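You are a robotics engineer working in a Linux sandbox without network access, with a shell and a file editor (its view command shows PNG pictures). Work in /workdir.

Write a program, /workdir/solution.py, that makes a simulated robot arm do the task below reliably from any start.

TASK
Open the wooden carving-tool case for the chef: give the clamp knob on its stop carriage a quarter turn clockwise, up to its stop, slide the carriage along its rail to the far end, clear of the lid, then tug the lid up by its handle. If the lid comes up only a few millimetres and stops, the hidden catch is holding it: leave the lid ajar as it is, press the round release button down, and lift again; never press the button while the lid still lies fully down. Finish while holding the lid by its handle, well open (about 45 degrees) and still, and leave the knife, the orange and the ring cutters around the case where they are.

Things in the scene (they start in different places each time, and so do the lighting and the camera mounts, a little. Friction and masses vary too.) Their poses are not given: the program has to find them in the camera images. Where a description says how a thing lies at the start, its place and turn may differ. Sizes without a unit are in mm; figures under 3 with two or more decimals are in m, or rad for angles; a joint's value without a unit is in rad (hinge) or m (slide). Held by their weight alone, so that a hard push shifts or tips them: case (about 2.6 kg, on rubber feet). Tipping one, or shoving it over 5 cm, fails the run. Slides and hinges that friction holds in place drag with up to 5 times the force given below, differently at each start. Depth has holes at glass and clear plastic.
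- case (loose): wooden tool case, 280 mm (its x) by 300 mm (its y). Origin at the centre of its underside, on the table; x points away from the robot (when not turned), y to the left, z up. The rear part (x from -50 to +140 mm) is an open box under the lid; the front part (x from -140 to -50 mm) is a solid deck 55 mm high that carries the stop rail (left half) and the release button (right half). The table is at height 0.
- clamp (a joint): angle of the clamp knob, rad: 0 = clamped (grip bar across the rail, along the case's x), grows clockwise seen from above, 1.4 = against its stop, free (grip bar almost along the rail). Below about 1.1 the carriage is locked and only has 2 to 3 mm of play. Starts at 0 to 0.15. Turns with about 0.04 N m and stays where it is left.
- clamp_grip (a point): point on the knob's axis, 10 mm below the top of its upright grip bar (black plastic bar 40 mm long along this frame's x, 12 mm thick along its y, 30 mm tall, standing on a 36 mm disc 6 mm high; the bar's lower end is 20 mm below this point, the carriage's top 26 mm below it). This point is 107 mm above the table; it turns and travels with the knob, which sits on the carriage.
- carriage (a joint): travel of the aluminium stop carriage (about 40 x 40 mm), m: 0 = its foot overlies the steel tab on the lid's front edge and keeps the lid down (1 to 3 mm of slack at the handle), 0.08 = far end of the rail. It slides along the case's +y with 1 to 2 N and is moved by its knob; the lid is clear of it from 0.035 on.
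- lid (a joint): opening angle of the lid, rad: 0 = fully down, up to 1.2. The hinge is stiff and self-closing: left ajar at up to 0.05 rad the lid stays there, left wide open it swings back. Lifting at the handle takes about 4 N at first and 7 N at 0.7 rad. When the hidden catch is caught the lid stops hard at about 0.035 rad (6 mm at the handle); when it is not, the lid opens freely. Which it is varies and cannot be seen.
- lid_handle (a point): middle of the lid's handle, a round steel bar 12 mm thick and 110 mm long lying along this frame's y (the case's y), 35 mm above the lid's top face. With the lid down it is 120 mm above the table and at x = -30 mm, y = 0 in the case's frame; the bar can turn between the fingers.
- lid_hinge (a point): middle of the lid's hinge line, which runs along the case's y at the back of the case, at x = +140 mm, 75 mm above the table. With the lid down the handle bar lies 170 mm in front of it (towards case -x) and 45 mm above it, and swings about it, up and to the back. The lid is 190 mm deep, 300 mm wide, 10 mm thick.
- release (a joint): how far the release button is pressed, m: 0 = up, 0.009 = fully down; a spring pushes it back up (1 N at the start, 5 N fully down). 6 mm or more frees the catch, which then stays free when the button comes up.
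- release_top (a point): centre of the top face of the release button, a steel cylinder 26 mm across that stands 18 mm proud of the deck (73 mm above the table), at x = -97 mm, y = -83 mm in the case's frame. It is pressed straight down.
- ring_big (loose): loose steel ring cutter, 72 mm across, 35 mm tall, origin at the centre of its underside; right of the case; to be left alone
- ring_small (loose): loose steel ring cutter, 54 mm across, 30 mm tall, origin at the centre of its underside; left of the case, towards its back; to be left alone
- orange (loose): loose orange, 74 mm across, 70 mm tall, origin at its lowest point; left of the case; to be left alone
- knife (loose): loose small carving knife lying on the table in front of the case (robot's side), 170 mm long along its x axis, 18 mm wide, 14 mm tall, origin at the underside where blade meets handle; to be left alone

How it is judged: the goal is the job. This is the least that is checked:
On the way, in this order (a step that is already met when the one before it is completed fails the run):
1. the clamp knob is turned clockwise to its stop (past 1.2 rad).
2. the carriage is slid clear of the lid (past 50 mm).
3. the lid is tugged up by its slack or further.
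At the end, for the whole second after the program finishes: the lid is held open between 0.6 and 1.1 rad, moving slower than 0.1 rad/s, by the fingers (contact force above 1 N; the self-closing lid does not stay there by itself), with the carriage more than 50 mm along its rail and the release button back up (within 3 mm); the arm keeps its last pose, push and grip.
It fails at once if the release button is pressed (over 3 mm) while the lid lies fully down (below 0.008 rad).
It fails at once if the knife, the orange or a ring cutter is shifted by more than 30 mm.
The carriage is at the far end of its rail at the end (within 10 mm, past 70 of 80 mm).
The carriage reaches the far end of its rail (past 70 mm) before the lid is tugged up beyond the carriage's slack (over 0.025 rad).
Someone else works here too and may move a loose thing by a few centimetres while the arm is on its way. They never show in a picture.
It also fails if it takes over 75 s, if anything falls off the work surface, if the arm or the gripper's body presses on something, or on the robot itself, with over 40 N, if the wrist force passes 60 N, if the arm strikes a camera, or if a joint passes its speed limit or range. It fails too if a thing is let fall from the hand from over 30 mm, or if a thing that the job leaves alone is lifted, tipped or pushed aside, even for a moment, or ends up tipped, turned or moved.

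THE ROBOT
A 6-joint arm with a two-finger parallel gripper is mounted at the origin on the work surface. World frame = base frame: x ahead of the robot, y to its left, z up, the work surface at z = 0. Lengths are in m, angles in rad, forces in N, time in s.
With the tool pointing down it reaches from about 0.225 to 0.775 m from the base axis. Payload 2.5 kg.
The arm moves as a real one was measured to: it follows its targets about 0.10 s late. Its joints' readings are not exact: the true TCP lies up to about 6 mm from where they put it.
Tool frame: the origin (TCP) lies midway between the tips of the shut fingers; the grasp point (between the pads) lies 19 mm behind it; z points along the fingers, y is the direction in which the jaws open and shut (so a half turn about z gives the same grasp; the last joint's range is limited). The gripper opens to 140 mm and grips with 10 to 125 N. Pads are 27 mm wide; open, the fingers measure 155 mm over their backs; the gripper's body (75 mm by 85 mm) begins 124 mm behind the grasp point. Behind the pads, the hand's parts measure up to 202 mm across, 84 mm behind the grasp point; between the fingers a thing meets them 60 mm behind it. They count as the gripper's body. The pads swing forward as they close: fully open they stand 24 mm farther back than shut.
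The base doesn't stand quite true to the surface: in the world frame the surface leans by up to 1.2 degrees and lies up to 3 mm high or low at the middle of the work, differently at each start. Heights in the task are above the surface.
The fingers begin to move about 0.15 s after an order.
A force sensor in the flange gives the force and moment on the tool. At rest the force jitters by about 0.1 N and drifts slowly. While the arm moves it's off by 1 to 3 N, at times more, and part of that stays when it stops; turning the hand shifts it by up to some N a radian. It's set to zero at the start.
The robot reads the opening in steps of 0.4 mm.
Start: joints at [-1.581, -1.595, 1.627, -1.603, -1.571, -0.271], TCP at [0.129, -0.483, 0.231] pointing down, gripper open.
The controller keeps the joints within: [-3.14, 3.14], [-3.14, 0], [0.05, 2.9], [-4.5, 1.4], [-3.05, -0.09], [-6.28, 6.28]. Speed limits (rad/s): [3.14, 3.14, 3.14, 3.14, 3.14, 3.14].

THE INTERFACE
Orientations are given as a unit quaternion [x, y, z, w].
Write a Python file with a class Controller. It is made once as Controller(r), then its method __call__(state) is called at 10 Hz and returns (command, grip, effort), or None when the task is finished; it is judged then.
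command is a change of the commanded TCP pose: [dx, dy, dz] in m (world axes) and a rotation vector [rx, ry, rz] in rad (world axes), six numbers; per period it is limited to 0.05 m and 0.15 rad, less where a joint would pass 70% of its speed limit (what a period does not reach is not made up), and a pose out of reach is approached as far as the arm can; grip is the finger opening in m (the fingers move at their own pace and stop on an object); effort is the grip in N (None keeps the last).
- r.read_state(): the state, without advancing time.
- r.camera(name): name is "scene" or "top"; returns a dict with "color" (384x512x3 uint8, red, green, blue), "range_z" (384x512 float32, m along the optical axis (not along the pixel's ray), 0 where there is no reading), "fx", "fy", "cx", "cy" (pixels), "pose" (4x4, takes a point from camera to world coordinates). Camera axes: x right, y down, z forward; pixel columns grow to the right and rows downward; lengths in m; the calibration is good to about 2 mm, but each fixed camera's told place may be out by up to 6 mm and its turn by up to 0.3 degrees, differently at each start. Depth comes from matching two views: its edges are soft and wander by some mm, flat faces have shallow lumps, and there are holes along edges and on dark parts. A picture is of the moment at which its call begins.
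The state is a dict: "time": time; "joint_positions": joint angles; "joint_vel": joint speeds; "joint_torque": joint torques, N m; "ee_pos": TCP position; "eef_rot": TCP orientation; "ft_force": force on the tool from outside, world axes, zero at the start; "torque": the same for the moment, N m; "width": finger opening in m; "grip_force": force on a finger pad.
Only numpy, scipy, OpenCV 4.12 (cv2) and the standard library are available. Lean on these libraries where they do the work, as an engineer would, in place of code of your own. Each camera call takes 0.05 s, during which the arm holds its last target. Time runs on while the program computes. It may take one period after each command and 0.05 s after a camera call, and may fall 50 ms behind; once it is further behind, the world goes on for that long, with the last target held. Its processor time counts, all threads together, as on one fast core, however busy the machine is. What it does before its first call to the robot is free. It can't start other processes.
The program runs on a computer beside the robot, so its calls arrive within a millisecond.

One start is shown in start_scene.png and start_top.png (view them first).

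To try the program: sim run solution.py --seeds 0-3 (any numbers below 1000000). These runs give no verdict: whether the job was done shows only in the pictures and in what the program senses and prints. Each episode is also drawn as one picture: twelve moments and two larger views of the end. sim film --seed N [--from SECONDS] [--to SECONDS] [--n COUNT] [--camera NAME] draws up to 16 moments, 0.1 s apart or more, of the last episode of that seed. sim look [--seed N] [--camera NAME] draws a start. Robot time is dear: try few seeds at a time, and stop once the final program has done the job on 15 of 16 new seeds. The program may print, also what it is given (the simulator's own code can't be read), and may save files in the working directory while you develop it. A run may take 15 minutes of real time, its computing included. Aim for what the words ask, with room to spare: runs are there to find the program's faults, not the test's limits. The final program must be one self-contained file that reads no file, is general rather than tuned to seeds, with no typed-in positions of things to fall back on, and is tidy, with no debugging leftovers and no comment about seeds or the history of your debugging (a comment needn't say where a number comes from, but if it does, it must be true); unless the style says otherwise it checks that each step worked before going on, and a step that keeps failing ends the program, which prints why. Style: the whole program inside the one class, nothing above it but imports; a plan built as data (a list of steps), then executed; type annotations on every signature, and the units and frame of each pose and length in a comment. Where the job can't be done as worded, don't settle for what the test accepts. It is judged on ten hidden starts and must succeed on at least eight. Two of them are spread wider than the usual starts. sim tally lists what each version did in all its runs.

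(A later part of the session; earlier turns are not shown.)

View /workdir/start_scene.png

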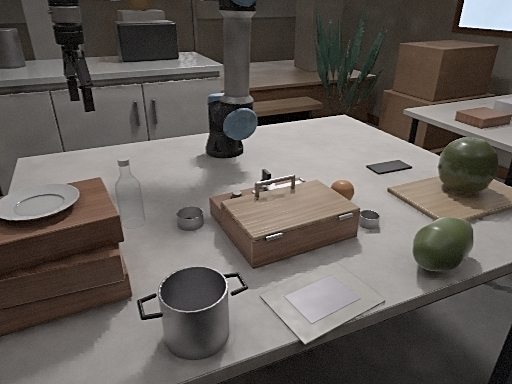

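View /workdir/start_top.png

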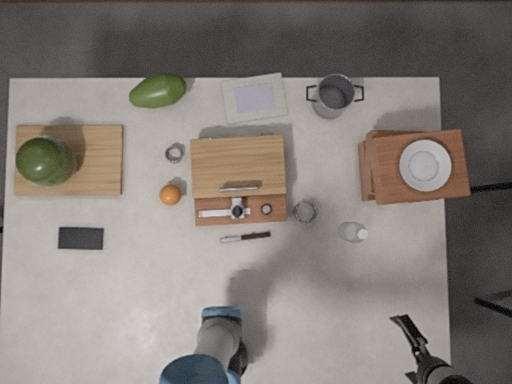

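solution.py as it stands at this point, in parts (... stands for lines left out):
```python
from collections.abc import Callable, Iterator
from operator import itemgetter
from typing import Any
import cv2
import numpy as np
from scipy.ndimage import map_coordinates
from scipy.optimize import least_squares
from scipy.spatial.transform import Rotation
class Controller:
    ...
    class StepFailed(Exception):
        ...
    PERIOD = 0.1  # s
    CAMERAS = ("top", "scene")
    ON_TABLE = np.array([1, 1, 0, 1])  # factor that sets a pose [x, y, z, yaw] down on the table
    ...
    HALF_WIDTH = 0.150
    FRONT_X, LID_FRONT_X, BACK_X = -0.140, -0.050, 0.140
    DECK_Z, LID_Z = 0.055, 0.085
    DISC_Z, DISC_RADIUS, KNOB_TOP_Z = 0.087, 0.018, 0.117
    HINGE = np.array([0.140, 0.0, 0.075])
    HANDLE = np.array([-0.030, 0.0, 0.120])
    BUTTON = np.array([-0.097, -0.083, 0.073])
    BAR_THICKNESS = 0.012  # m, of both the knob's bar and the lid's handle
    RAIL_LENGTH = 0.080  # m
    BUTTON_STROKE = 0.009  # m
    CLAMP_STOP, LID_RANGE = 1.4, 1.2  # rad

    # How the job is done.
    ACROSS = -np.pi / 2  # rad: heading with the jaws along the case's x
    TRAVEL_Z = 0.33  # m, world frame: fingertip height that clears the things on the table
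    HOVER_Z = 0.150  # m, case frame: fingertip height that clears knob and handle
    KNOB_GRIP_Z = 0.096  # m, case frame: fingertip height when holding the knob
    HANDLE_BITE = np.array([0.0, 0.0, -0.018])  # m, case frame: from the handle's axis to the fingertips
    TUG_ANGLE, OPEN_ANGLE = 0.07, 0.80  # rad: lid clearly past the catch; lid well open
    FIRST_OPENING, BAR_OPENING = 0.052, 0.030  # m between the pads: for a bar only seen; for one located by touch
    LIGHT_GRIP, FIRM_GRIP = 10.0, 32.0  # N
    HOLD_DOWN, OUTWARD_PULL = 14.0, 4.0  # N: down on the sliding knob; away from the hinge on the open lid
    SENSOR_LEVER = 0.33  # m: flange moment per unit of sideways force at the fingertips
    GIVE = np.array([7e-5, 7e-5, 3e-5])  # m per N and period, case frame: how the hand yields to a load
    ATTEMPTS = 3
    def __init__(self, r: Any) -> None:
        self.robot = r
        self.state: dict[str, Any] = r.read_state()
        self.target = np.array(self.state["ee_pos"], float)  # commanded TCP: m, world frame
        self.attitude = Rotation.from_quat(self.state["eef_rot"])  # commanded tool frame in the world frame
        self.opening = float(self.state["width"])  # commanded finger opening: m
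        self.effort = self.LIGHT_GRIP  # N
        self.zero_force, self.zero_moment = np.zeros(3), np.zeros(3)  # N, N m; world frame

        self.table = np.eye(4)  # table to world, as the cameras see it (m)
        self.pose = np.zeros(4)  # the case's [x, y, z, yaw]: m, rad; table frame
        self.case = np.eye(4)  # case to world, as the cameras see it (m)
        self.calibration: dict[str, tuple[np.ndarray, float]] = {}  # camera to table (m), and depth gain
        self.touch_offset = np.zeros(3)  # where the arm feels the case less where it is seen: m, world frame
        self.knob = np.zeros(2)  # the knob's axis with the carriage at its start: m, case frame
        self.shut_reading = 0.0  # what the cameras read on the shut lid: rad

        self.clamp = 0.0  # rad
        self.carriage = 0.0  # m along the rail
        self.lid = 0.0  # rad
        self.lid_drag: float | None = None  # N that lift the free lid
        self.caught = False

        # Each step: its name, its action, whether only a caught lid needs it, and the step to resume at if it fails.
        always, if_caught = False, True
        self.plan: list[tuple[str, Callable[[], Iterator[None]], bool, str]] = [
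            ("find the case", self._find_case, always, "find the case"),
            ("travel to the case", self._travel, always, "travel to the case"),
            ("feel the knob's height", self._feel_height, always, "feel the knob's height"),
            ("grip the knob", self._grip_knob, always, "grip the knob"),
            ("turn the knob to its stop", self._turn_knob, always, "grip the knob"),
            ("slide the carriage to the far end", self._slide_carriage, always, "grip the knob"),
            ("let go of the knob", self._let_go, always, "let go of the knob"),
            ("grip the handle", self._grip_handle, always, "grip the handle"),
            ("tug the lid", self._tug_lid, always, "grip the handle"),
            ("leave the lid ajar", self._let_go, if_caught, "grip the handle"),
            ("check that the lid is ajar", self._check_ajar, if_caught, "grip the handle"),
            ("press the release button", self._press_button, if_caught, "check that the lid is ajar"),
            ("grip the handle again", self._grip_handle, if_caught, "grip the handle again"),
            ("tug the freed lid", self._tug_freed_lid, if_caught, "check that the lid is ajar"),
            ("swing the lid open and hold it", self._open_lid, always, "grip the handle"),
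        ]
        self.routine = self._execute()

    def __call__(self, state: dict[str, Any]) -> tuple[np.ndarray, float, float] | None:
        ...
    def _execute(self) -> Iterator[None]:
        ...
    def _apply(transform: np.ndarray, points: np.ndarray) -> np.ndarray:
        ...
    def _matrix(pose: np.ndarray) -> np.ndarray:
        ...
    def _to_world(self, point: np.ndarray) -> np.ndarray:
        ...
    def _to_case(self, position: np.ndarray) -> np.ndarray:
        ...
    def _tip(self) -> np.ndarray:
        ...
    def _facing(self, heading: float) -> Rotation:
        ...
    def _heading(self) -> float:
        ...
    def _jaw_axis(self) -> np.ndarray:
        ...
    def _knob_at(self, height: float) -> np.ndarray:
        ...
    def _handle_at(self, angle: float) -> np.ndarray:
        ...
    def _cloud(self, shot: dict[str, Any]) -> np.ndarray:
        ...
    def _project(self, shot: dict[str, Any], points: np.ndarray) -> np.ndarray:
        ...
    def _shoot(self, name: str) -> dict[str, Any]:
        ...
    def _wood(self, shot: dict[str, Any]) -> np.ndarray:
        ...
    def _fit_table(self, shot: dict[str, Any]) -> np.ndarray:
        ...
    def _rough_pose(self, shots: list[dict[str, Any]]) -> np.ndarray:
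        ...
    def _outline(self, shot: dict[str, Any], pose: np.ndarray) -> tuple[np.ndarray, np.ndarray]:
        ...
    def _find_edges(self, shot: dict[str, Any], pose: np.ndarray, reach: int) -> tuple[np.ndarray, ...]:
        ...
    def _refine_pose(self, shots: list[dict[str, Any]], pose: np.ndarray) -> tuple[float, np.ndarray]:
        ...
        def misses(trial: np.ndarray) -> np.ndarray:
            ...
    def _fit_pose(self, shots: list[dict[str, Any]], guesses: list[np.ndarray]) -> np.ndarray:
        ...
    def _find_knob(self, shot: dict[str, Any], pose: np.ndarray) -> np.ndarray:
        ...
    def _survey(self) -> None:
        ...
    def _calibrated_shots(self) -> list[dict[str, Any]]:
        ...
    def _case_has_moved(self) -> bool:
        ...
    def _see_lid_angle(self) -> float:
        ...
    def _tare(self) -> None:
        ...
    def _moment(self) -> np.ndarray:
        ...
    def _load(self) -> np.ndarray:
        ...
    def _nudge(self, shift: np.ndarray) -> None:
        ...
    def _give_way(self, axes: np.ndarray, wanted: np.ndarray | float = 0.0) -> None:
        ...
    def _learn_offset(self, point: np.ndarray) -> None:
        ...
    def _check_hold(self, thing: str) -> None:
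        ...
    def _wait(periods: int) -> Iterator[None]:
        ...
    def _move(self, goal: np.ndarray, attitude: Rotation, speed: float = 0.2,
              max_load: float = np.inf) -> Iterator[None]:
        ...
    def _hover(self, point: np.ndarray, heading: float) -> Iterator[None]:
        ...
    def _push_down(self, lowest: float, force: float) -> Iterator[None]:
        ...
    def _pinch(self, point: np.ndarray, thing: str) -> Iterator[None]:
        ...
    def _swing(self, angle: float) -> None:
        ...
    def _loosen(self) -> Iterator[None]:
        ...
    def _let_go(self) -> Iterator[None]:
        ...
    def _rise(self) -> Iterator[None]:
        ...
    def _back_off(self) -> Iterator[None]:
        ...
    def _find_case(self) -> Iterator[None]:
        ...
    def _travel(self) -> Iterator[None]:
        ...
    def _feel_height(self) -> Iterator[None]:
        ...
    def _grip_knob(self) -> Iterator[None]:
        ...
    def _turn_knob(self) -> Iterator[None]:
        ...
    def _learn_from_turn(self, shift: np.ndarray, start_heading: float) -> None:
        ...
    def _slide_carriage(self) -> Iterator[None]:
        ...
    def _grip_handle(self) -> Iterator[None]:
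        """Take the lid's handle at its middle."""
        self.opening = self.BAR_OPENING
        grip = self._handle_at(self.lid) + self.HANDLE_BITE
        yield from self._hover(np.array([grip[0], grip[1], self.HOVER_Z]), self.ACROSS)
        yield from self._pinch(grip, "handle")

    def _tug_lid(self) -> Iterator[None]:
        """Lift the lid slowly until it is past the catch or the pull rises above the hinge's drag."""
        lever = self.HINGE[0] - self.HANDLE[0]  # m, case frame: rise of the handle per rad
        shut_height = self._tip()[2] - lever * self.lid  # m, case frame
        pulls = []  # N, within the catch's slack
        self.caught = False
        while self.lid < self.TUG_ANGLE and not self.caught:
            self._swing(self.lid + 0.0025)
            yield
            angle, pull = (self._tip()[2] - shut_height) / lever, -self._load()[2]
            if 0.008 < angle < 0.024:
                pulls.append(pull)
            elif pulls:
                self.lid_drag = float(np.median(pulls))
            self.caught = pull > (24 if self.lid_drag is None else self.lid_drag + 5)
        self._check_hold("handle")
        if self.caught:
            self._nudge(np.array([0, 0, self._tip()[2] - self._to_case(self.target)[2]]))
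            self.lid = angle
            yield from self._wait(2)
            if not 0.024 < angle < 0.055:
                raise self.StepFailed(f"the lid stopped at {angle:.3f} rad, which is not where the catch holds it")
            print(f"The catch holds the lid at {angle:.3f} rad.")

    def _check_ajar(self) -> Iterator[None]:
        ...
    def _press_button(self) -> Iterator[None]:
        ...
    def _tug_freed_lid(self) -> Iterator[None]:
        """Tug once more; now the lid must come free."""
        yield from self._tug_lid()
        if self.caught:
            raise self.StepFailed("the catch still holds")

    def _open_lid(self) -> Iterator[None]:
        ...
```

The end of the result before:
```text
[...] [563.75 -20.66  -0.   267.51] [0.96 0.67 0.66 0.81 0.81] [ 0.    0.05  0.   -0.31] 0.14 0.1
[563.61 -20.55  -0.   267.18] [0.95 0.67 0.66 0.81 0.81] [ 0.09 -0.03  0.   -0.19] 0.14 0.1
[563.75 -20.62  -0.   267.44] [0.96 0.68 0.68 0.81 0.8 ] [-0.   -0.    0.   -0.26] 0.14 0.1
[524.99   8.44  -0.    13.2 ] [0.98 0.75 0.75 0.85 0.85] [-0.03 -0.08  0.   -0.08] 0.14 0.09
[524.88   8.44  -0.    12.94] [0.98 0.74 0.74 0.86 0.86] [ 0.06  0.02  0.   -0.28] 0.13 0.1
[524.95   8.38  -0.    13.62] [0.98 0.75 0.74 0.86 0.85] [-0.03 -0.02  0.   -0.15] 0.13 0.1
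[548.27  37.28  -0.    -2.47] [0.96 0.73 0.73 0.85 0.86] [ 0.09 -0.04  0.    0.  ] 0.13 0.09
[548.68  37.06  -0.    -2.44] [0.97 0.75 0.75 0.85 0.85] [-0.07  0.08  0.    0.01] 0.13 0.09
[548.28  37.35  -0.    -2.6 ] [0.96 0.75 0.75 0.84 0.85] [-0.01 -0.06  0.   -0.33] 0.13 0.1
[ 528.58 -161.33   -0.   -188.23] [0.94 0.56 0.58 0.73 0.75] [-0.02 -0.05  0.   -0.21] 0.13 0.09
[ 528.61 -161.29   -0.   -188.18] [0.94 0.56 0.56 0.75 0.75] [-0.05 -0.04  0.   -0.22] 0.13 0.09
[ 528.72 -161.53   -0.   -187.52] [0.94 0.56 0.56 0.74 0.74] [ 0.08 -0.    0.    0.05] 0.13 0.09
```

```bash
cd /workdir; cat solution.py dev_tail.py > devA.py; cat >> devA.py <<'E'
_D=Controller
class Controller(_D):
    def _survey(self):
        super()._survey();self.touch_offset+=[-.007,.009,0]
E
sim run devA.py --seeds 109,113 | grep -v -e 'let go' -e travel -e 'find the'
```

```text
seed 109: ran (43.67 s, 0.07 s of it while the program computed)
  peaks (forces smoothed over 0.04 s; joint_speed as a share of its limit): {'wrist_N': 16.23, 'joint_speed': 0.39}
  printed:
       lid seen -0.0015
    11.6 feel the knob's height tip [-101.1   10.3  130.4] off [-7.   8.9 -3.4] pk [3.5 0.3 9.3] cl 0.00 ca 0.0 lid 0.000 w 0.0 drag None False
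    19.4 grip the knob          tip [-101.1   10.3   96.1] off [-7.6  2.8 -3.3] pk [1.3 2.2 2. ] cl 0.00 ca 0.0 lid 0.000 w 10.2 drag None False
    23.3 turn the knob to its s tip [-102.4   16.    96.1] off [-0.6  2.  -3.2] pk [4.1 3.8 1.8] cl 1.40 ca -1.2 lid 0.000 w 10.2 drag None False
    The carriage met the end of its rail after 0.0787 m.
    28.1 slide the carriage to  tip [-103.2   95.9   95.8] off [-0.6  2.  -3.2] pk [ 3.4  3.3 14.4] cl 1.40 ca 78.7 lid 0.000 w 10.2 drag None False
    34.7 grip the handle        tip [-30.    0.  102.1] off [-1.1  2.1 -3.2] pk [3.5 0.3 2.9] cl 1.40 ca 78.7 lid 0.000 w 10.2 drag None False
    37.5 tug the lid            tip [-26.9   0.1 112.6] off [-1.1  2.1 -3.2] pk [2.  0.7 6.9] cl 1.40 ca 78.7 lid 0.070 w 10.2 drag 4.933147926105694 False
       lid seen 0.7798
    The lid is held open at 0.78 rad.
    42.2 swing the lid open and tip [ 50.6   0.3 211.9] off [-1.1  2.1 -3.2] pk [7.7 1.5 7.1] cl 1.40 ca 78.7 lid 0.800 w 9.8 drag 4.933147926105694 False
    raw F [-5.5  1.  -7.1] load [-6.   1.5 -7.1]
    case shift in swing [-0.   0.2  7.1]
    log 0.0742 case [612.1  68.5  -0.2] -6.114203513748223 [-101.1   10.3]
seed 113: ran (41.28 s, 0.08 s of it while the program computed)
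  peaks (forces smoothed over 0.04 s; joint_speed as a share of its limit): {'wrist_N': 14.93, 'joint_speed': 0.39}
  printed:
       lid seen 0.0086
    10.0 feel the knob's height tip [-100.4    9.4  130.4] off [-7.   9.  -0.5] pk [ 3.8  1.3 10.8] cl 0.00 ca 0.0 lid 0.000 w 0.0 drag None False
    17.0 grip the knob          tip [-100.6    9.3   96.1] off [-8.   3.9 -0.5] pk [1.5 2.3 2.1] cl 0.00 ca 0.0 lid 0.000 w 11.0 drag None False
    20.8 turn the knob to its s tip [-102.6   17.8   96.1] off [ 1.8  2.  -0.5] pk [6.2 5.8 2.6] cl 1.38 ca -1.3 lid 0.000 w 10.6 drag None False
    The carriage met the end of its rail after 0.0789 m.
    25.7 slide the carriage to  tip [-103.4   97.9   95.6] off [ 1.8  2.  -0.5] pk [ 3.4  3.1 14.7] cl 1.38 ca 78.9 lid 0.000 w 10.6 drag None False
    32.3 grip the handle        tip [-30.   -0.  102.1] off [ 1.2  2.1 -0.5] pk [4.9 0.4 3.9] cl 1.38 ca 78.9 lid 0.000 w 10.2 drag None False
    35.1 tug the lid            tip [-26.8   0.1 112.6] off [ 1.2  2.1 -0.5] pk [2.8 1.1 9.5] cl 1.38 ca 78.9 lid 0.070 w 10.2 drag 5.185761401821725 False
       lid seen 0.7692
    The lid is held open at 0.77 rad.
    39.8 swing the lid open and tip [ 50.7  -0.1 211.9] off [ 1.2  2.1 -0.5] pk [7.9 1.2 7.7] cl 1.38 ca 78.9 lid 0.800 w 9.8 drag 5.185761401821725 False
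    raw F [-5.2 -1.6 -7.7] load [-5.9 -1.2 -7.7]
    case shift in swing [ 0.8 -0.9  3.2]
    log -0.018 case [ 527.6 -161.2   -1.1] -10.715747078802494 [-100.6    9.3]
seed 109 drawn, picture: /workdir/pics/film_43_109.png
seed 113 drawn, picture: /workdir/pics/film_43_113.png
2 run
```

```bash
cd /workdir; awk '$1>31 && $1<35.8' logs/-0.018.txt | cut -c1-140
```

```text
31.08 grip the han tip [-30.   0. 102.] F [-0.  -0.  -0.3] cmd [-30.   0. 102.] Mz 0.00 h -1.571 w 21.9 g 0.0
31.18 grip the han tip [-30.   0. 102.] F [-0.   0.  -0.1] cmd [-30.   0. 102.] Mz -0.02 h -1.571 w 20.0 g 0.0
31.28 grip the han tip [-30.  -0. 102.] F [-0.  -0.  -0.1] cmd [-30.   0. 102.] Mz -0.00 h -1.571 w 18.1 g 0.0
31.38 grip the han tip [-30.   0. 102.] F [-0.  -0.  -0.2] cmd [-30.   0. 102.] Mz -0.00 h -1.571 w 15.9 g 0.0
31.48 grip the han tip [-30.  -0. 102.] F [-0.   0.   0.1] cmd [-30.   0. 102.] Mz -0.00 h -1.571 w 15.1 g 0.0
31.58 grip the han tip [-30.  -0. 102.] F [-0.   0.  -0.1] cmd [-30.   0. 102.] Mz -0.02 h -1.571 w 14.0 g 0.0
31.68 grip the han tip [-30.1  -0.  102. ] F [-1.4  0.1  0.6] cmd [-30.   0. 102.] Mz -0.01 h -1.571 w 13.2 g 0.7
31.78 grip the han tip [-30.3   0.  101.9] F [-4.2  0.3  2.9] cmd [-30.   0. 102.] Mz 0.02 h -1.571 w 12.1 g 2.3
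31.88 grip the han tip [-30.4   0.  102. ] F [-4.9  0.4  3.2] cmd [-30.3   0.  102. ] Mz 0.13 h -1.571 w 11.3 g 10.3
31.98 grip the han tip [-30.4  -0.  102. ] F [-4.5  0.3  3.9] cmd [-30.7   0.  102. ] Mz 0.31 h -1.571 w 10.2 g 32.8
32.08 grip the han tip [-30.5  -0.1 102.1] F [-1.9 -0.2  1.9] cmd [-30.8   0.  102. ] Mz 0.29 h -1.571 w 10.2 g 32.6
32.18 grip the han tip [-30.6  -0.  102.1] F [ 0.2 -0.4  0.6] cmd [-30.8   0.  102. ] Mz 0.30 h -1.571 w 10.2 g 32.5
32.28 tug the lid tip [-30.   -0.  102.1] F [ 0.9 -0.4  0.2] cmd [-29.9   0.  102.4] Mz 0.30 h -1.571 w 10.2 g 32.5
32.38 tug the lid tip [-30.   -0.  102.1] F [ 1.1 -0.6 -1.7] cmd [-29.7   0.  102.8] Mz 0.30 h -1.571 w 10.2 g 32.3
32.48 tug the lid tip [-30.    0.1 102.2] F [ 1.1 -0.6 -5. ] cmd [-29.4   0.  103.2] Mz 0.31 h -1.571 w 10.2 g 32.1
32.58 tug the lid tip [-29.9   0.1 102.5] F [ 0.2 -0.6 -4.5] cmd [-29.2   0.  103.6] Mz 0.32 h -1.571 w 10.2 g 32.1
32.68 tug the lid tip [-29.8   0.1 102.8] F [-0.8 -0.6 -4.7] cmd [-29.1   0.  104. ] Mz 0.31 h -1.571 w 10.2 g 32.1
32.78 tug the lid tip [-29.6   0.1 103.2] F [-1.3 -0.6 -4.6] cmd [-29.    0.  104.4] Mz 0.28 h -1.571 w 10.2 g 32.1
32.88 tug the lid tip [-29.5   0.1 103.6] F [-1.4 -0.6 -5. ] cmd [-28.9   0.  104.9] Mz 0.31 h -1.571 w 10.2 g 32.1
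32.98 tug the lid tip [-29.4   0.1 104. ] F [-1.4 -0.6 -4.6] cmd [-28.8   0.  105.3] Mz 0.30 h -1.571 w 10.2 g 32.1
33.08 tug the lid tip [-29.3   0.1 104.4] F [-1.4 -0.6 -5. ] cmd [-28.6   0.  105.7] Mz 0.30 h -1.571 w 10.2 g 32.1
33.18 tug the lid tip [-29.2   0.  104.9] F [-1.3 -0.6 -5.2] cmd [-28.5   0.  106.1] Mz 0.30 h -1.571 w 10.2 g 32.1
33.28 tug the lid tip [-29.1   0.1 105.3] F [-1.3 -0.7 -5.4] cmd [-28.4   0.  106.5] Mz 0.31 h -1.571 w 10.2 g 32.1
33.38 tug the lid tip [-29.    0.1 105.7] F [-1.4 -0.6 -5.4] cmd [-28.2   0.  107. ] Mz 0.30 h -1.571 w 10.2 g 32.0
33.48 tug the lid tip [-28.9   0.1 106.1] F [-1.4 -0.6 -5.3] cmd [-28.1   0.  107.4] Mz 0.31 h -1.571 w 10.2 g 32.0
33.58 tug the lid tip [-28.7   0.1 106.5] F [-1.5 -0.6 -5.5] cmd [-28.    0.  107.8] Mz 0.31 h -1.571 w 10.2 g 32.0
33.68 tug the lid tip [-28.6   0.1 106.9] F [-1.5 -0.7 -5.6] cmd [-27.9   0.  108.2] Mz 0.30 h -1.571 w 10.2 g 32.0
33.78 tug the lid tip [-28.5   0.1 107.3] F [-1.5 -0.7 -5.7] cmd [-27.7   0.  108.6] Mz 0.32 h -1.571 w 10.2 g 32.0
33.88 tug the lid tip [-28.4   0.1 107.7] F [-1.2 -0.9 -6.9] cmd [-27.6   0.  109.1] Mz 0.30 h -1.571 w 10.2 g 31.9
33.98 tug the lid tip [-28.3   0.1 108. ] F [-0.7 -1.1 -9.5] cmd [-27.3   0.  109.4] Mz 0.32 h -1.571 w 10.2 g 31.7
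34.08 tug the lid tip [-28.1   0.1 108.5] F [-2.4 -0.7 -5.8] cmd [-27.2   0.  109.9] Mz 0.30 h -1.571 w 10.2 g 32.0
34.18 tug the lid tip [-28.    0.1 108.9] F [-2.8 -0.7 -6.2] cmd [-27.2   0.  110.3] Mz 0.32 h -1.571 w 10.2 g 32.0
34.28 tug the lid tip [-27.9   0.1 109.3] F [-2.4 -0.7 -6.5] cmd [-27.1   0.  110.7] Mz 0.31 h -1.571 w 10.2 g 32.0
34.38 tug the lid tip [-27.8   0.1 109.7] F [-1.9 -0.7 -6.5] cmd [-26.9   0.  111.2] Mz 0.29 h -1.571 w 10.2 g 32.0
34.48 tug the lid tip [-27.6   0.1 110.2] F [-1.8 -0.7 -6.5] cmd [-26.8   0.  111.6] Mz 0.30 h -1.571 w 10.2 g 32.0
34.58 tug the lid tip [-27.5   0.1 110.6] F [-1.7 -0.7 -6.7] cmd [-26.6   0.  112. ] Mz 0.31 h -1.571 w 10.2 g 31.9
34.68 tug the lid tip [-27.4   0.1 111. ] F [-1.8 -0.7 -6.9] cmd [-26.5   0.  112.4] Mz 0.31 h -1.571 w 10.2 g 31.9
34.78 tug the lid tip [-27.2   0.1 111.4] F [-1.8 -0.8 -7.3] cmd [-26.3   0.  112.8] Mz 0.31 h -1.571 w 10.2 g 31.9
34.88 tug the lid tip [-27.1   0.1 111.8] F [-2.  -0.8 -7. ] cmd [-26.2   0.  113.2] Mz 0.32 h -1.571 w 10.2 g 31.9
34.98 tug the lid tip [-27.    0.1 112.2] F [-2.1 -0.8 -7.2] cmd [-26.1   0.  113.7] Mz 0.33 h -1.571 w 10.2 g 31.9
35.08 swing the li tip [-26.8   0.1 112.6] F [-2.  -0.6 -6.4] cmd [-26.    0.  113.9] Mz 0.32 h -1.571 w 10.2 g 31.9
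35.18 swing the li tip [-26.7   0.1 113. ] F [-2.1 -0.7 -6.8] cmd [-25.8   0.  114.4] Mz 0.33 h -1.571 w 10.2 g 31.9
35.28 swing the li tip [-26.6   0.1 113.3] F [-2.  -0.8 -6.9] cmd [-25.5   0.  115.4] Mz 0.32 h -1.571 w 10.2 g 31.9
35.38 swing the li tip [-26.4   0.1 114. ] F [-2.  -0.8 -7.4] cmd [-25.    0.  116.8] Mz 0.29 h -1.571 w 10.2 g 31.9
35.48 swing the li tip [-26.1   0.1 115. ] F [-2.1 -0.8 -7.4] cmd [-24.3   0.  118.5] Mz 0.32 h -1.571 w 10.2 g 31.9
35.58 swing the li tip [-25.5   0.1 116.4] F [-2.3 -0.8 -6.9] cmd [-23.5   0.  120.6] Mz 0.31 h -1.571 w 10.2 g 31.8
35.68 swing the li tip [-24.9   0.1 118.1] F [-2.6 -0.7 -6.4] cmd [-22.6   0.  123. ] Mz 0.31 h -1.571 w 10.2 g 31.8
35.78 swing the li tip [-24.1   0.1 120.2] F [-2.6 -0.7 -6.9] cmd [-21.5   0.  125.7] Mz 0.31 h -1.571 w 10.2 g 31.8
```

```bash
cd /workdir; cat solution.py dev_tail.py > dev.py; sim run dev.py --seeds 113 | grep -e tug -e catch -e seed -e held; grep 'tug the' logs/-0.018.txt | sed -n 12,24p | cut -c1-140; for f in logs/*.txt; do echo $f $(grep 'tug the lid' $f | sed 's/.*F \[//; s/\].*//' | awk '{printf "%s ", -$3}' | cut -d' ' -f12-24); done
```

```text
seed 113: ran (41.18 s, 0.08 s of it while the program computed)
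    35.0 tug the lid            tip [-26.9   0.1 112.6] off [ 0.9  0.6 -0.5] pk [2.7 1.2 9.2] cl 1.38 ca 80.0 lid 0.070 w 10.2 drag 5.0044523795484555 False
    The lid is held open at 0.77 rad.
seed 113 drawn, picture: /workdir/pics/film_44_113.png
33.28 tug the lid tip [-29.    0.  105.7] F [-1.3 -0.7 -5.3] cmd [-28.3   0.  107. ] Mz 0.31 h -1.571 w 10.2 g 31.2
33.38 tug the lid tip [-28.9   0.1 106.1] F [-1.4 -0.6 -5.3] cmd [-28.1   0.  107.4] Mz 0.29 h -1.571 w 10.2 g 31.2
33.48 tug the lid tip [-28.8   0.1 106.5] F [-1.4 -0.6 -5.3] cmd [-28.    0.  107.8] Mz 0.30 h -1.571 w 10.2 g 31.2
33.58 tug the lid tip [-28.6   0.1 106.9] F [-1.5 -0.7 -5.4] cmd [-27.9   0.  108.2] Mz 0.30 h -1.571 w 10.2 g 31.2
33.68 tug the lid tip [-28.5   0.  107.3] F [-1.5 -0.7 -5.5] cmd [-27.8   0.  108.7] Mz 0.30 h -1.571 w 10.2 g 31.2
33.78 tug the lid tip [-28.4   0.1 107.7] F [-1.2 -0.9 -6.9] cmd [-27.6   0.  109.1] Mz 0.31 h -1.571 w 10.2 g 31.0
33.88 tug the lid tip [-28.3   0.1 108. ] F [-0.6 -1.2 -9.2] cmd [-27.3   0.  109.4] Mz 0.30 h -1.571 w 10.2 g 31.0
33.98 tug the lid tip [-28.2   0.1 108.5] F [-2.3 -0.6 -5.7] cmd [-27.2   0.  109.9] Mz 0.32 h -1.571 w 10.2 g 31.4
34.08 tug the lid tip [-28.    0.1 108.9] F [-2.7 -0.7 -5.6] cmd [-27.2   0.  110.3] Mz 0.30 h -1.571 w 10.2 g 31.4
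34.18 tug the lid tip [-27.9   0.1 109.3] F [-2.4 -0.7 -6.3] cmd [-27.1   0.  110.7] Mz 0.32 h -1.571 w 10.2 g 31.3
34.28 tug the lid tip [-27.8   0.1 109.8] F [-1.9 -0.8 -6.5] cmd [-27.    0.  111.2] Mz 0.31 h -1.571 w 10.2 g 31.3
34.38 tug the lid tip [-27.6   0.1 110.2] F [-1.6 -0.7 -6.5] cmd [-26.8   0.  111.6] Mz 0.29 h -1.571 w 10.2 g 31.3
34.48 tug the lid tip [-27.5   0.1 110.6] F [-1.7 -0.7 -6.5] cmd [-26.7   0.  112. ] Mz 0.29 h -1.571 w 10.2 g 31.3
logs/-0.018.txt 5.3 5.3 5.3 5.4 5.5 6.9 9.2 5.7 5.6 6.3 6.5 6.5 6.5
logs/-0.1363.txt 5.6 5.4 5.4 5.3 5.2 5.7 6 6.3 6.3 6 6.5 6.4 6.4
logs/-0.2353.txt 5 5.2 5.4 5.4 5.6 5.3 9.4 12.4 6.5
logs/-0.2678.txt 5.5 5.3 5.3 5.5 5.6 5.8 5.6 5.9 6.1 6.1 6.4 6.4 6.2
logs/-0.4428.txt 5.1 5.1 5.5 5.3 5.5 7.4 10.7 5.8
logs/-0.5348.txt 5.1 5.3 5.3 5.6 5.9 6 10.2 6.1
logs/0.0742.txt 5.4 5.4 5.5 5.7 5.7 5.7 5.9 6 6.3 6.5 6.3 6.6 6.4
logs/0.2108.txt 5.4 5.5 5.8 5.9 5.6 5.7 6.1 6 6.4 6.2 6.4 6.4 6.3
logs/0.2856.txt 5.4 5.2 5.5 5.5 5.6 6 6 6.2 6.1 6.3 6.5 7.1 7
logs/0.3549.txt 6 5.6 5.5 5.6 5.7 6.9 10.1 13.2 6.8
logs/0.4304.txt 5.9 6.3 6.2 6.2 6.3 6.6 6.8 6.6 6.8 6.6 6.9 7 7
logs/0.4379.txt 5.6 5.5 5.6 5.8 5.8 6.3 9.4 11.8 5.9
```

```bash
cd /workdir; cp solution.py v_prev.py; cat > ed.py <<'E'
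s=open('solution.py').read()
def rp(a,b):
    global s
    assert s.count(a)==1,a
    s=s.replace(a,b)
rp('''    def _tug_lid(self) -> Iterator[None]:
        """Lift the lid slowly until it is past the catch or the pull rises above the hinge's drag."""''',
'''    def _tug_lid(self, extra_pull: float = 2.2) -> Iterator[None]:
        """Lift the lid until it is past the catch, or stop when it takes an extra pull (N) over the hinge's drag."""''')
rp('''        self.caught = False
        while self.lid < self.TUG_ANGLE and not self.caught:
            self._swing(self.lid + 0.0025)
''','''        angle, self.caught = self.lid, False
        while self.lid < self.TUG_ANGLE and not self.caught:
            at_catch = abs(angle - self.CATCH_ANGLE) < 0.007
            self._swing(self.lid + (0.001 if at_catch else 0.0025))
''')
rp('''self.lid_drag + 5)''','''self.lid_drag + (extra_pull if at_catch else 5))''')
rp('yield from self._tug_lid()','yield from self._tug_lid(extra_pull=5.0)')
rp('CLAMP_STOP, LID_RANGE = 1.4, 1.2','CLAMP_STOP, CATCH_ANGLE, LID_RANGE = 1.4, 0.035, 1.2')
open('solution.py','w').write(s)
E
python3 ed.py; awk 'length>120' solution.py; cat solution.py dev_tail.py > dev.py; sim run dev.py --seeds 113 | grep -e tug -e catch -e seed -e held -e press -e Could; grep 'tug the' logs/-0.018.txt | sed -n '12,60p' | cut -c1-140
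```

```text
seed 113: ran (56.08 s, 0.08 s of it while the program computed)
    The catch holds the lid at 0.034 rad.
    34.3 tug the lid            tip [-28.3   0.  107.6] off [ 0.9  0.6 -0.5] pk [3.3 1.1 7.5] cl 1.38 ca 80.0 lid 0.034 w 10.2 drag 5.0044523795484555 True
    42.9 press the release butt tip [-97.  -83.  149.5] off [ 0.9  0.6 -0.5] pk [ 4.7  2.8 11.2] cl 1.38 ca 80.0 lid 0.034 w 0.0 drag 5.0044523795484555 True
    49.9 tug the freed lid      tip [-26.7   0.1 112.9] off [ 0.2  0.8 -0.5] pk [1.6 0.7 6. ] cl 1.38 ca 80.0 lid 0.071 w 9.8 drag 5.0044523795484555 False
    The lid is held open at 0.76 rad.
seed 113 drawn, picture: /workdir/pics/film_45_113.png
33.28 tug the lid tip [-29.    0.  105.7] F [-1.3 -0.7 -5.3] cmd [-28.3   0.  107. ] Mz 0.31 h -1.571 w 10.2 g 31.2
33.38 tug the lid tip [-28.9   0.1 106.1] F [-1.4 -0.6 -5.3] cmd [-28.1   0.  107.4] Mz 0.29 h -1.571 w 10.2 g 31.2
33.48 tug the lid tip [-28.8   0.1 106.5] F [-1.4 -0.6 -5.3] cmd [-28.    0.  107.8] Mz 0.30 h -1.571 w 10.2 g 31.2
33.58 tug the lid tip [-28.6   0.1 106.9] F [-1.5 -0.7 -5.4] cmd [-28.   0. 108.] Mz 0.30 h -1.571 w 10.2 g 31.2
33.68 tug the lid tip [-28.5   0.  107.3] F [-1.5 -0.7 -5.4] cmd [-27.9   0.  108.2] Mz 0.30 h -1.571 w 10.2 g 31.2
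33.78 tug the lid tip [-28.4   0.1 107.5] F [-1.1 -0.8 -5.7] cmd [-27.8   0.  108.3] Mz 0.31 h -1.571 w 10.2 g 31.2
33.88 tug the lid tip [-28.4   0.  107.6] F [-1.1 -0.9 -6.1] cmd [-27.8   0.  108.5] Mz 0.30 h -1.571 w 10.2 g 31.1
33.98 tug the lid tip [-28.4   0.  107.7] F [-1.1 -0.9 -7. ] cmd [-27.7   0.  108.6] Mz 0.31 h -1.571 w 10.2 g 31.0
34.08 tug the lid tip [-28.3   0.1 107.8] F [-1.3 -1.1 -7.5] cmd [-27.7   0.  107.8] Mz 0.30 h -1.571 w 10.2 g 31.0
34.18 tug the lid tip [-28.3   0.  107.8] F [-3.3 -0.5 -3.5] cmd [-27.7   0.  107.8] Mz 0.32 h -1.571 w 10.2 g 31.4
47.68 tug the free tip [-28.4  -0.  107.6] F [ 0.7 -0.7 -1.9] cmd [-28.2   0.  107.9] Mz 0.32 h -1.571 w 9.8 g 32.8
47.78 tug the free tip [-28.4  -0.  107.6] F [ 0.6 -0.7 -2.5] cmd [-28.1   0.  108. ] Mz 0.32 h -1.571 w 9.8 g 32.8
47.88 tug the free tip [-28.3   0.  107.7] F [ 0.2 -0.7 -3.5] cmd [-28.    0.  108.2] Mz 0.32 h -1.571 w 9.8 g 32.7
47.98 tug the free tip [-28.3   0.  107.7] F [-0.1 -0.7 -4.1] cmd [-27.8   0.  108.3] Mz 0.31 h -1.571 w 9.8 g 32.6
48.08 tug the free tip [-28.3   0.  107.8] F [-0.6 -0.6 -4.2] cmd [-27.8   0.  108.5] Mz 0.30 h -1.571 w 9.8 g 32.6
48.18 tug the free tip [-28.2   0.  107.9] F [-0.9 -0.7 -4.2] cmd [-27.7   0.  108.6] Mz 0.31 h -1.571 w 9.8 g 32.6
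48.28 tug the free tip [-28.2   0.  108.1] F [-1.1 -0.7 -4. ] cmd [-27.7   0.  108.8] Mz 0.31 h -1.571 w 9.8 g 32.6
48.38 tug the free tip [-28.1   0.1 108.2] F [-1.2 -0.7 -4.2] cmd [-27.6   0.  109. ] Mz 0.32 h -1.571 w 9.8 g 32.6
48.48 tug the free tip [-28.1   0.  108.4] F [-1.2 -0.7 -4.5] cmd [-27.6   0.  109.1] Mz 0.33 h -1.571 w 9.8 g 32.6
48.58 tug the free tip [-28.    0.  108.6] F [-1.1 -0.7 -4.5] cmd [-27.5   0.  109.3] Mz 0.33 h -1.571 w 9.8 g 32.6
48.68 tug the free tip [-28.    0.1 108.7] F [-1.1 -0.7 -4.3] cmd [-27.5   0.  109.5] Mz 0.33 h -1.571 w 9.8 g 32.6
48.78 tug the free tip [-27.9   0.  108.9] F [-1.1 -0.6 -4.6] cmd [-27.4   0.  109.6] Mz 0.32 h -1.571 w 9.8 g 32.6
48.88 tug the free tip [-27.9   0.  109.1] F [-1.2 -0.6 -4.5] cmd [-27.3   0.  110.1] Mz 0.32 h -1.571 w 9.8 g 32.6
48.98 tug the free tip [-27.8   0.1 109.3] F [-1.2 -0.7 -4.6] cmd [-27.1   0.  110.5] Mz 0.31 h -1.571 w 9.8 g 32.6
49.08 tug the free tip [-27.7   0.1 109.6] F [-1.6 -0.6 -4.8] cmd [-27.    0.  110.9] Mz 0.33 h -1.571 w 9.8 g 32.6
49.18 tug the free tip [-27.6   0.1 110.1] F [-1.4 -0.6 -5.2] cmd [-26.9   0.  111.3] Mz 0.30 h -1.571 w 9.8 g 32.6
49.28 tug the free tip [-27.5   0.1 110.5] F [-1.4 -0.6 -5.3] cmd [-26.7   0.  111.7] Mz 0.29 h -1.571 w 9.8 g 32.6
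49.38 tug the free tip [-27.3   0.1 110.9] F [-1.4 -0.6 -5. ] cmd [-26.6   0.  112.2] Mz 0.32 h -1.571 w 9.8 g 32.6
49.48 tug the free tip [-27.2   0.1 111.3] F [-1.4 -0.6 -5.2] cmd [-26.5   0.  112.6] Mz 0.31 h -1.571 w 9.8 g 32.6
49.58 tug the free tip [-27.1   0.1 111.7] F [-1.4 -0.6 -5.5] cmd [-26.3   0.  113. ] Mz 0.33 h -1.571 w 9.8 g 32.5
49.68 tug the free tip [-27.    0.1 112.1] F [-1.4 -0.6 -5.7] cmd [-26.2   0.  113.4] Mz 0.31 h -1.571 w 9.8 g 32.5
49.78 tug the free tip [-26.8   0.1 112.5] F [-1.5 -0.7 -6. ] cmd [-26.    0.  113.8] Mz 0.31 h -1.571 w 9.8 g 32.5
```

```bash
cd /workdir; sim run solution.py --seeds 200-203 | grep -v drawn; sim run solution.py --seeds 204-207 | grep -v drawn
```

```text
seed 200: ran (43.44 s, 0.14 s of it while the program computed)
  peaks (forces smoothed over 0.04 s; joint_speed as a share of its limit): {'wrist_N': 16.05, 'joint_speed': 0.39}
  printed:
    The carriage met the end of its rail after 0.0802 m.
    The lid is held open at 0.77 rad.
seed 201: ran (44.38 s, 0.08 s of it while the program computed)
  peaks (forces smoothed over 0.04 s; joint_speed as a share of its limit): {'wrist_N': 17.16, 'joint_speed': 0.39}
  printed:
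    The carriage met the end of its rail after 0.0800 m.
    The lid is held open at 0.75 rad.
seed 202: ran (57.33 s, 0.13 s of it while the program computed)
  peaks (forces smoothed over 0.04 s; joint_speed as a share of its limit): {'wrist_N': 15.78, 'joint_speed': 0.39}
  printed:
    The carriage met the end of its rail after 0.0807 m.
    The catch holds the lid at 0.033 rad.
    The lid is held open at 0.77 rad.
seed 203: ran (57.28 s, 0.08 s of it while the program computed)
  peaks (forces smoothed over 0.04 s; joint_speed as a share of its limit): {'wrist_N': 17.12, 'joint_speed': 0.39}
  printed:
    The carriage met the end of its rail after 0.0802 m.
    The catch holds the lid at 0.033 rad.
    The lid is held open at 0.76 rad.
4 run
seed 204: ran (58.05 s, 0.25 s of it while the program computed)
  peaks (forces smoothed over 0.04 s; joint_speed as a share of its limit): {'wrist_N': 16.81, 'joint_speed': 0.39}
  printed:
    The carriage met the end of its rail after 0.0802 m.
    The catch holds the lid at 0.034 rad.
    The lid is held open at 0.76 rad.
seed 205: ran (57.54 s, 0.14 s of it while the program computed)
  peaks (forces smoothed over 0.04 s; joint_speed as a share of its limit): {'wrist_N': 15.52, 'joint_speed': 0.39}
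  printed:
    The carriage met the end of its rail after 0.0807 m.
    The catch holds the lid at 0.033 rad.
    The lid is held open at 0.77 rad.
seed 206: ran (43.48 s, 0.07 s of it while the program computed)
  peaks (forces smoothed over 0.04 s; joint_speed as a share of its limit): {'wrist_N': 16.43, 'joint_speed': 0.39}
  printed:
    The carriage met the end of its rail after 0.0793 m.
    The lid is held open at 0.77 rad.
seed 207: ran (43.68 s, 0.07 s of it while the program computed)
  peaks (forces smoothed over 0.04 s; joint_speed as a share of its limit): {'wrist_N': 17.11, 'joint_speed': 0.39}
  printed:
    The carriage met the end of its rail after 0.0803 m.
    The lid is held open at 0.77 rad.
4 run
```

```bash
cd /workdir; sim run solution.py --seeds 208-211 | grep -v drawn; sim run solution.py --seeds 212-215 | grep -v drawn; python3 - <<'E'
import cv2,glob,numpy as np
t=[]
for s in range(200,216):
    im=cv2.imread(glob.glob(f'pics/film_*_{s}.png')[0])
    a=im[0:225,0:300];b=im[450:675,900:1200]
    x=cv2.resize(np.hstack([a[50:215,70:300],b[50:215,70:300]]),None,fx=1.1,fy=1.1);cv2.putText(x,str(s),(3,15),0,.5,(0,255,255));t.append(x)
cv2.imwrite('z.png',np.vstack([np.hstack(t[i:i+4]) for i in range(0,16,4)]))
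E
sim tally
```

View /workdir/z.png

```text
seed 208: ran (42.68 s, 0.07 s of it while the program computed)
  peaks (forces smoothed over 0.04 s; joint_speed as a share of its limit): {'wrist_N': 15.41, 'joint_speed': 0.39}
  printed:
    The carriage met the end of its rail after 0.0809 m.
    The lid is held open at 0.77 rad.
seed 209: ran (57.34 s, 0.14 s of it while the program computed)
  peaks (forces smoothed over 0.04 s; joint_speed as a share of its limit): {'wrist_N': 17.45, 'joint_speed': 0.39}
  printed:
    The carriage met the end of its rail after 0.0803 m.
    The catch holds the lid at 0.034 rad.
    The lid is held open at 0.77 rad.
seed 210: ran (57.58 s, 0.08 s of it while the program computed)
  peaks (forces smoothed over 0.04 s; joint_speed as a share of its limit): {'wrist_N': 14.93, 'joint_speed': 0.39}
  printed:
    The carriage met the end of its rail after 0.0800 m.
    The catch holds the lid at 0.035 rad.
    The lid is held open at 0.77 rad.
seed 211: ran (57.04 s, 0.14 s of it while the program computed)
  peaks (forces smoothed over 0.04 s; joint_speed as a share of its limit): {'wrist_N': 15.25, 'joint_speed': 0.39}
  printed:
    The carriage met the end of its rail after 0.0799 m.
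    The catch holds the lid at 0.033 rad.
    The lid is held open at 0.77 rad.
4 run
seed 212: ran (56.78 s, 0.08 s of it while the program computed)
  peaks (forces smoothed over 0.04 s; joint_speed as a share of its limit): {'wrist_N': 16.54, 'joint_speed': 0.39}
  printed:
    The carriage met the end of its rail after 0.0807 m.
    The catch holds the lid at 0.034 rad.
    The lid is held open at 0.76 rad.
seed 213: ran (57.08 s, 0.08 s of it while the program computed)
  peaks (forces smoothed over 0.04 s; joint_speed as a share of its limit): {'wrist_N': 16.65, 'joint_speed': 0.39}
  printed:
    The carriage met the end of its rail after 0.0793 m.
    The catch holds the lid at 0.033 rad.
    The lid is held open at 0.77 rad.
seed 214: ran (57.48 s, 0.07 s of it while the program computed)
  peaks (forces smoothed over 0.04 s; joint_speed as a share of its limit): {'wrist_N': 15.17, 'joint_speed': 0.39}
  printed:
    The carriage met the end of its rail after 0.0804 m.
    The catch holds the lid at 0.034 rad.
    The lid is held open at 0.77 rad.
seed 215: ran (43.98 s, 0.07 s of it while the program computed)
  peaks (forces smoothed over 0.04 s; joint_speed as a share of its limit): {'wrist_N': 16.98, 'joint_speed': 0.39}
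  printed:
    The carriage met the end of its rail after 0.0806 m.
    The lid is held open at 0.77 rad.
4 run
versions 1-2: 10 runs
version 3, dev.py: 3 runs, on seeds 0-2; peak wrist force 16 N, highest fall 0 mm, largest shift of a thing to be left alone 0 mm
version 4, dev.py: 4 runs, on seeds 1,3-5; peak wrist force 16 N, highest fall 0 mm, largest shift of a thing to be left alone 0 mm
version 5, dev.py: 4 runs, on seeds 5-8; peak wrist force 18 N, highest fall 0 mm, largest shift of a thing to be left alone 0 mm
version 6, devA.py: 1 runs, on seeds 9; peak wrist force 15 N, highest fall 0 mm, largest shift of a thing to be left alone 0 mm
version 7, devB.py: 1 runs, on seeds 6; peak wrist force 18 N, highest fall 0 mm, largest shift of a thing to be left alone 0 mm
version 8, devA.py: 1 runs, on seeds 9; peak wrist force 15 N, highest fall 0 mm, largest shift of a thing to be left alone 0 mm
version 9, solution.py: 16 runs, on seeds 100-115; peak wrist force 19 N, highest fall 0 mm, largest shift of a thing to be left alone 0 mm
version 10, dev.py: 1 runs, on seeds 109; peak wrist force 16 N, highest fall 0 mm, largest shift of a thing to be left alone 0 mm
version 11, devA.py: 2 runs, on seeds 109,113; peak wrist force 16 N, highest fall 0 mm, largest shift of a thing to be left alone 0 mm
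version 12, dev.py: 1 runs, on seeds 113; peak wrist force 15 N, highest fall 0 mm, largest shift of a thing to be left alone 0 mm
version 13, dev.py: 1 runs, on seeds 113; peak wrist force 15 N, highest fall 0 mm, largest shift of a thing to be left alone 0 mm
version 14, solution.py as it stands: 16 runs, on seeds 200-215; peak wrist force 17 N, highest fall 0 mm, largest shift of a thing to be left alone 0 mm
```

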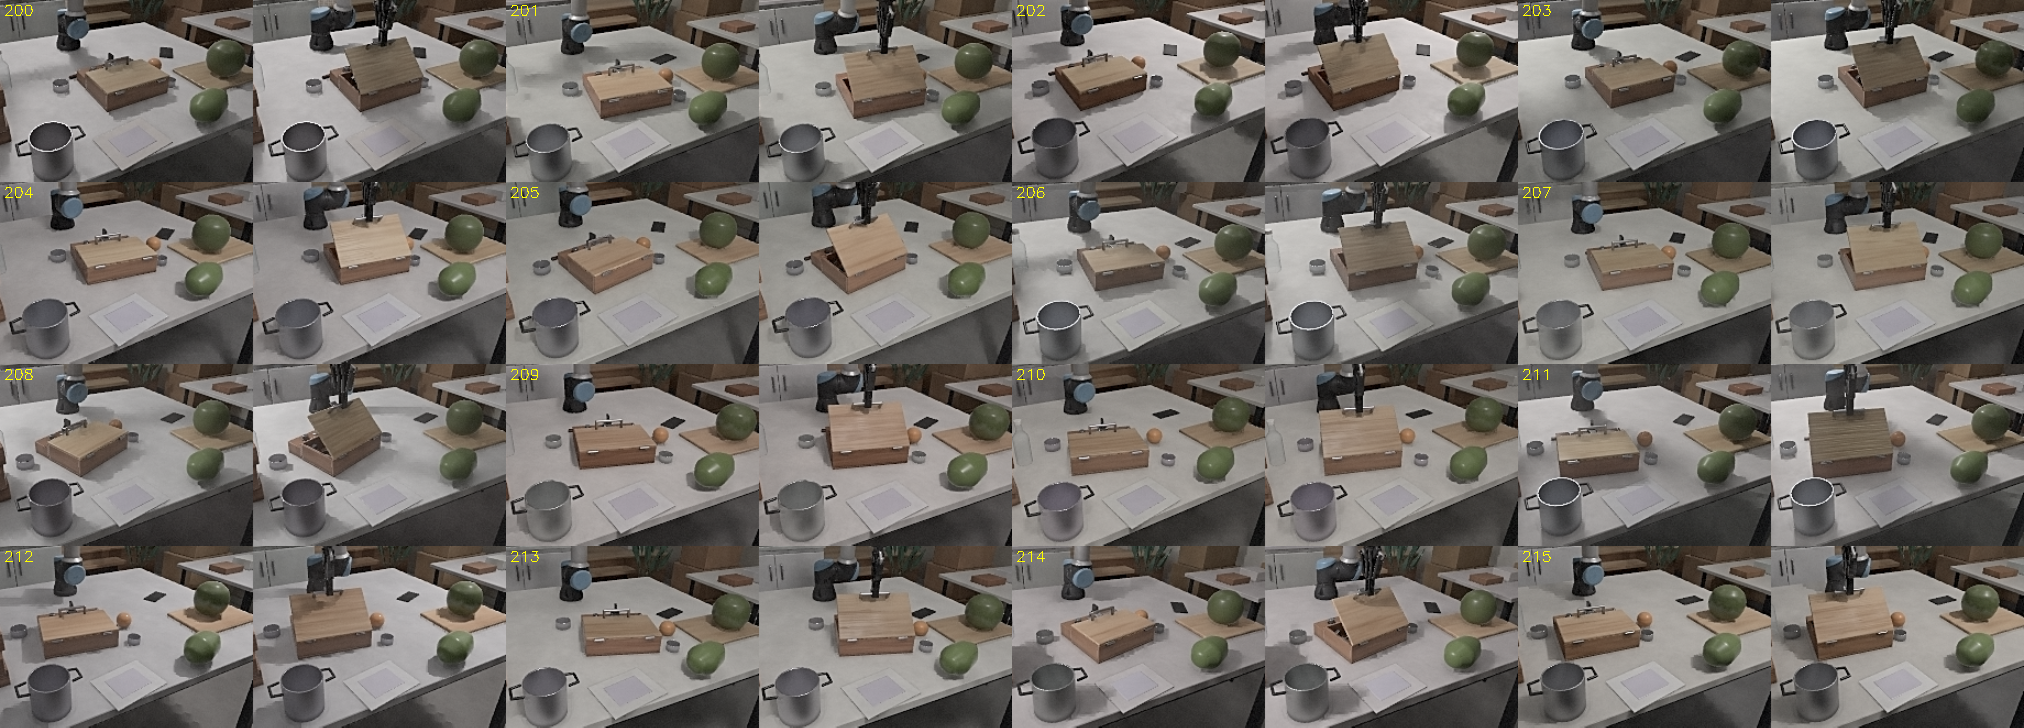

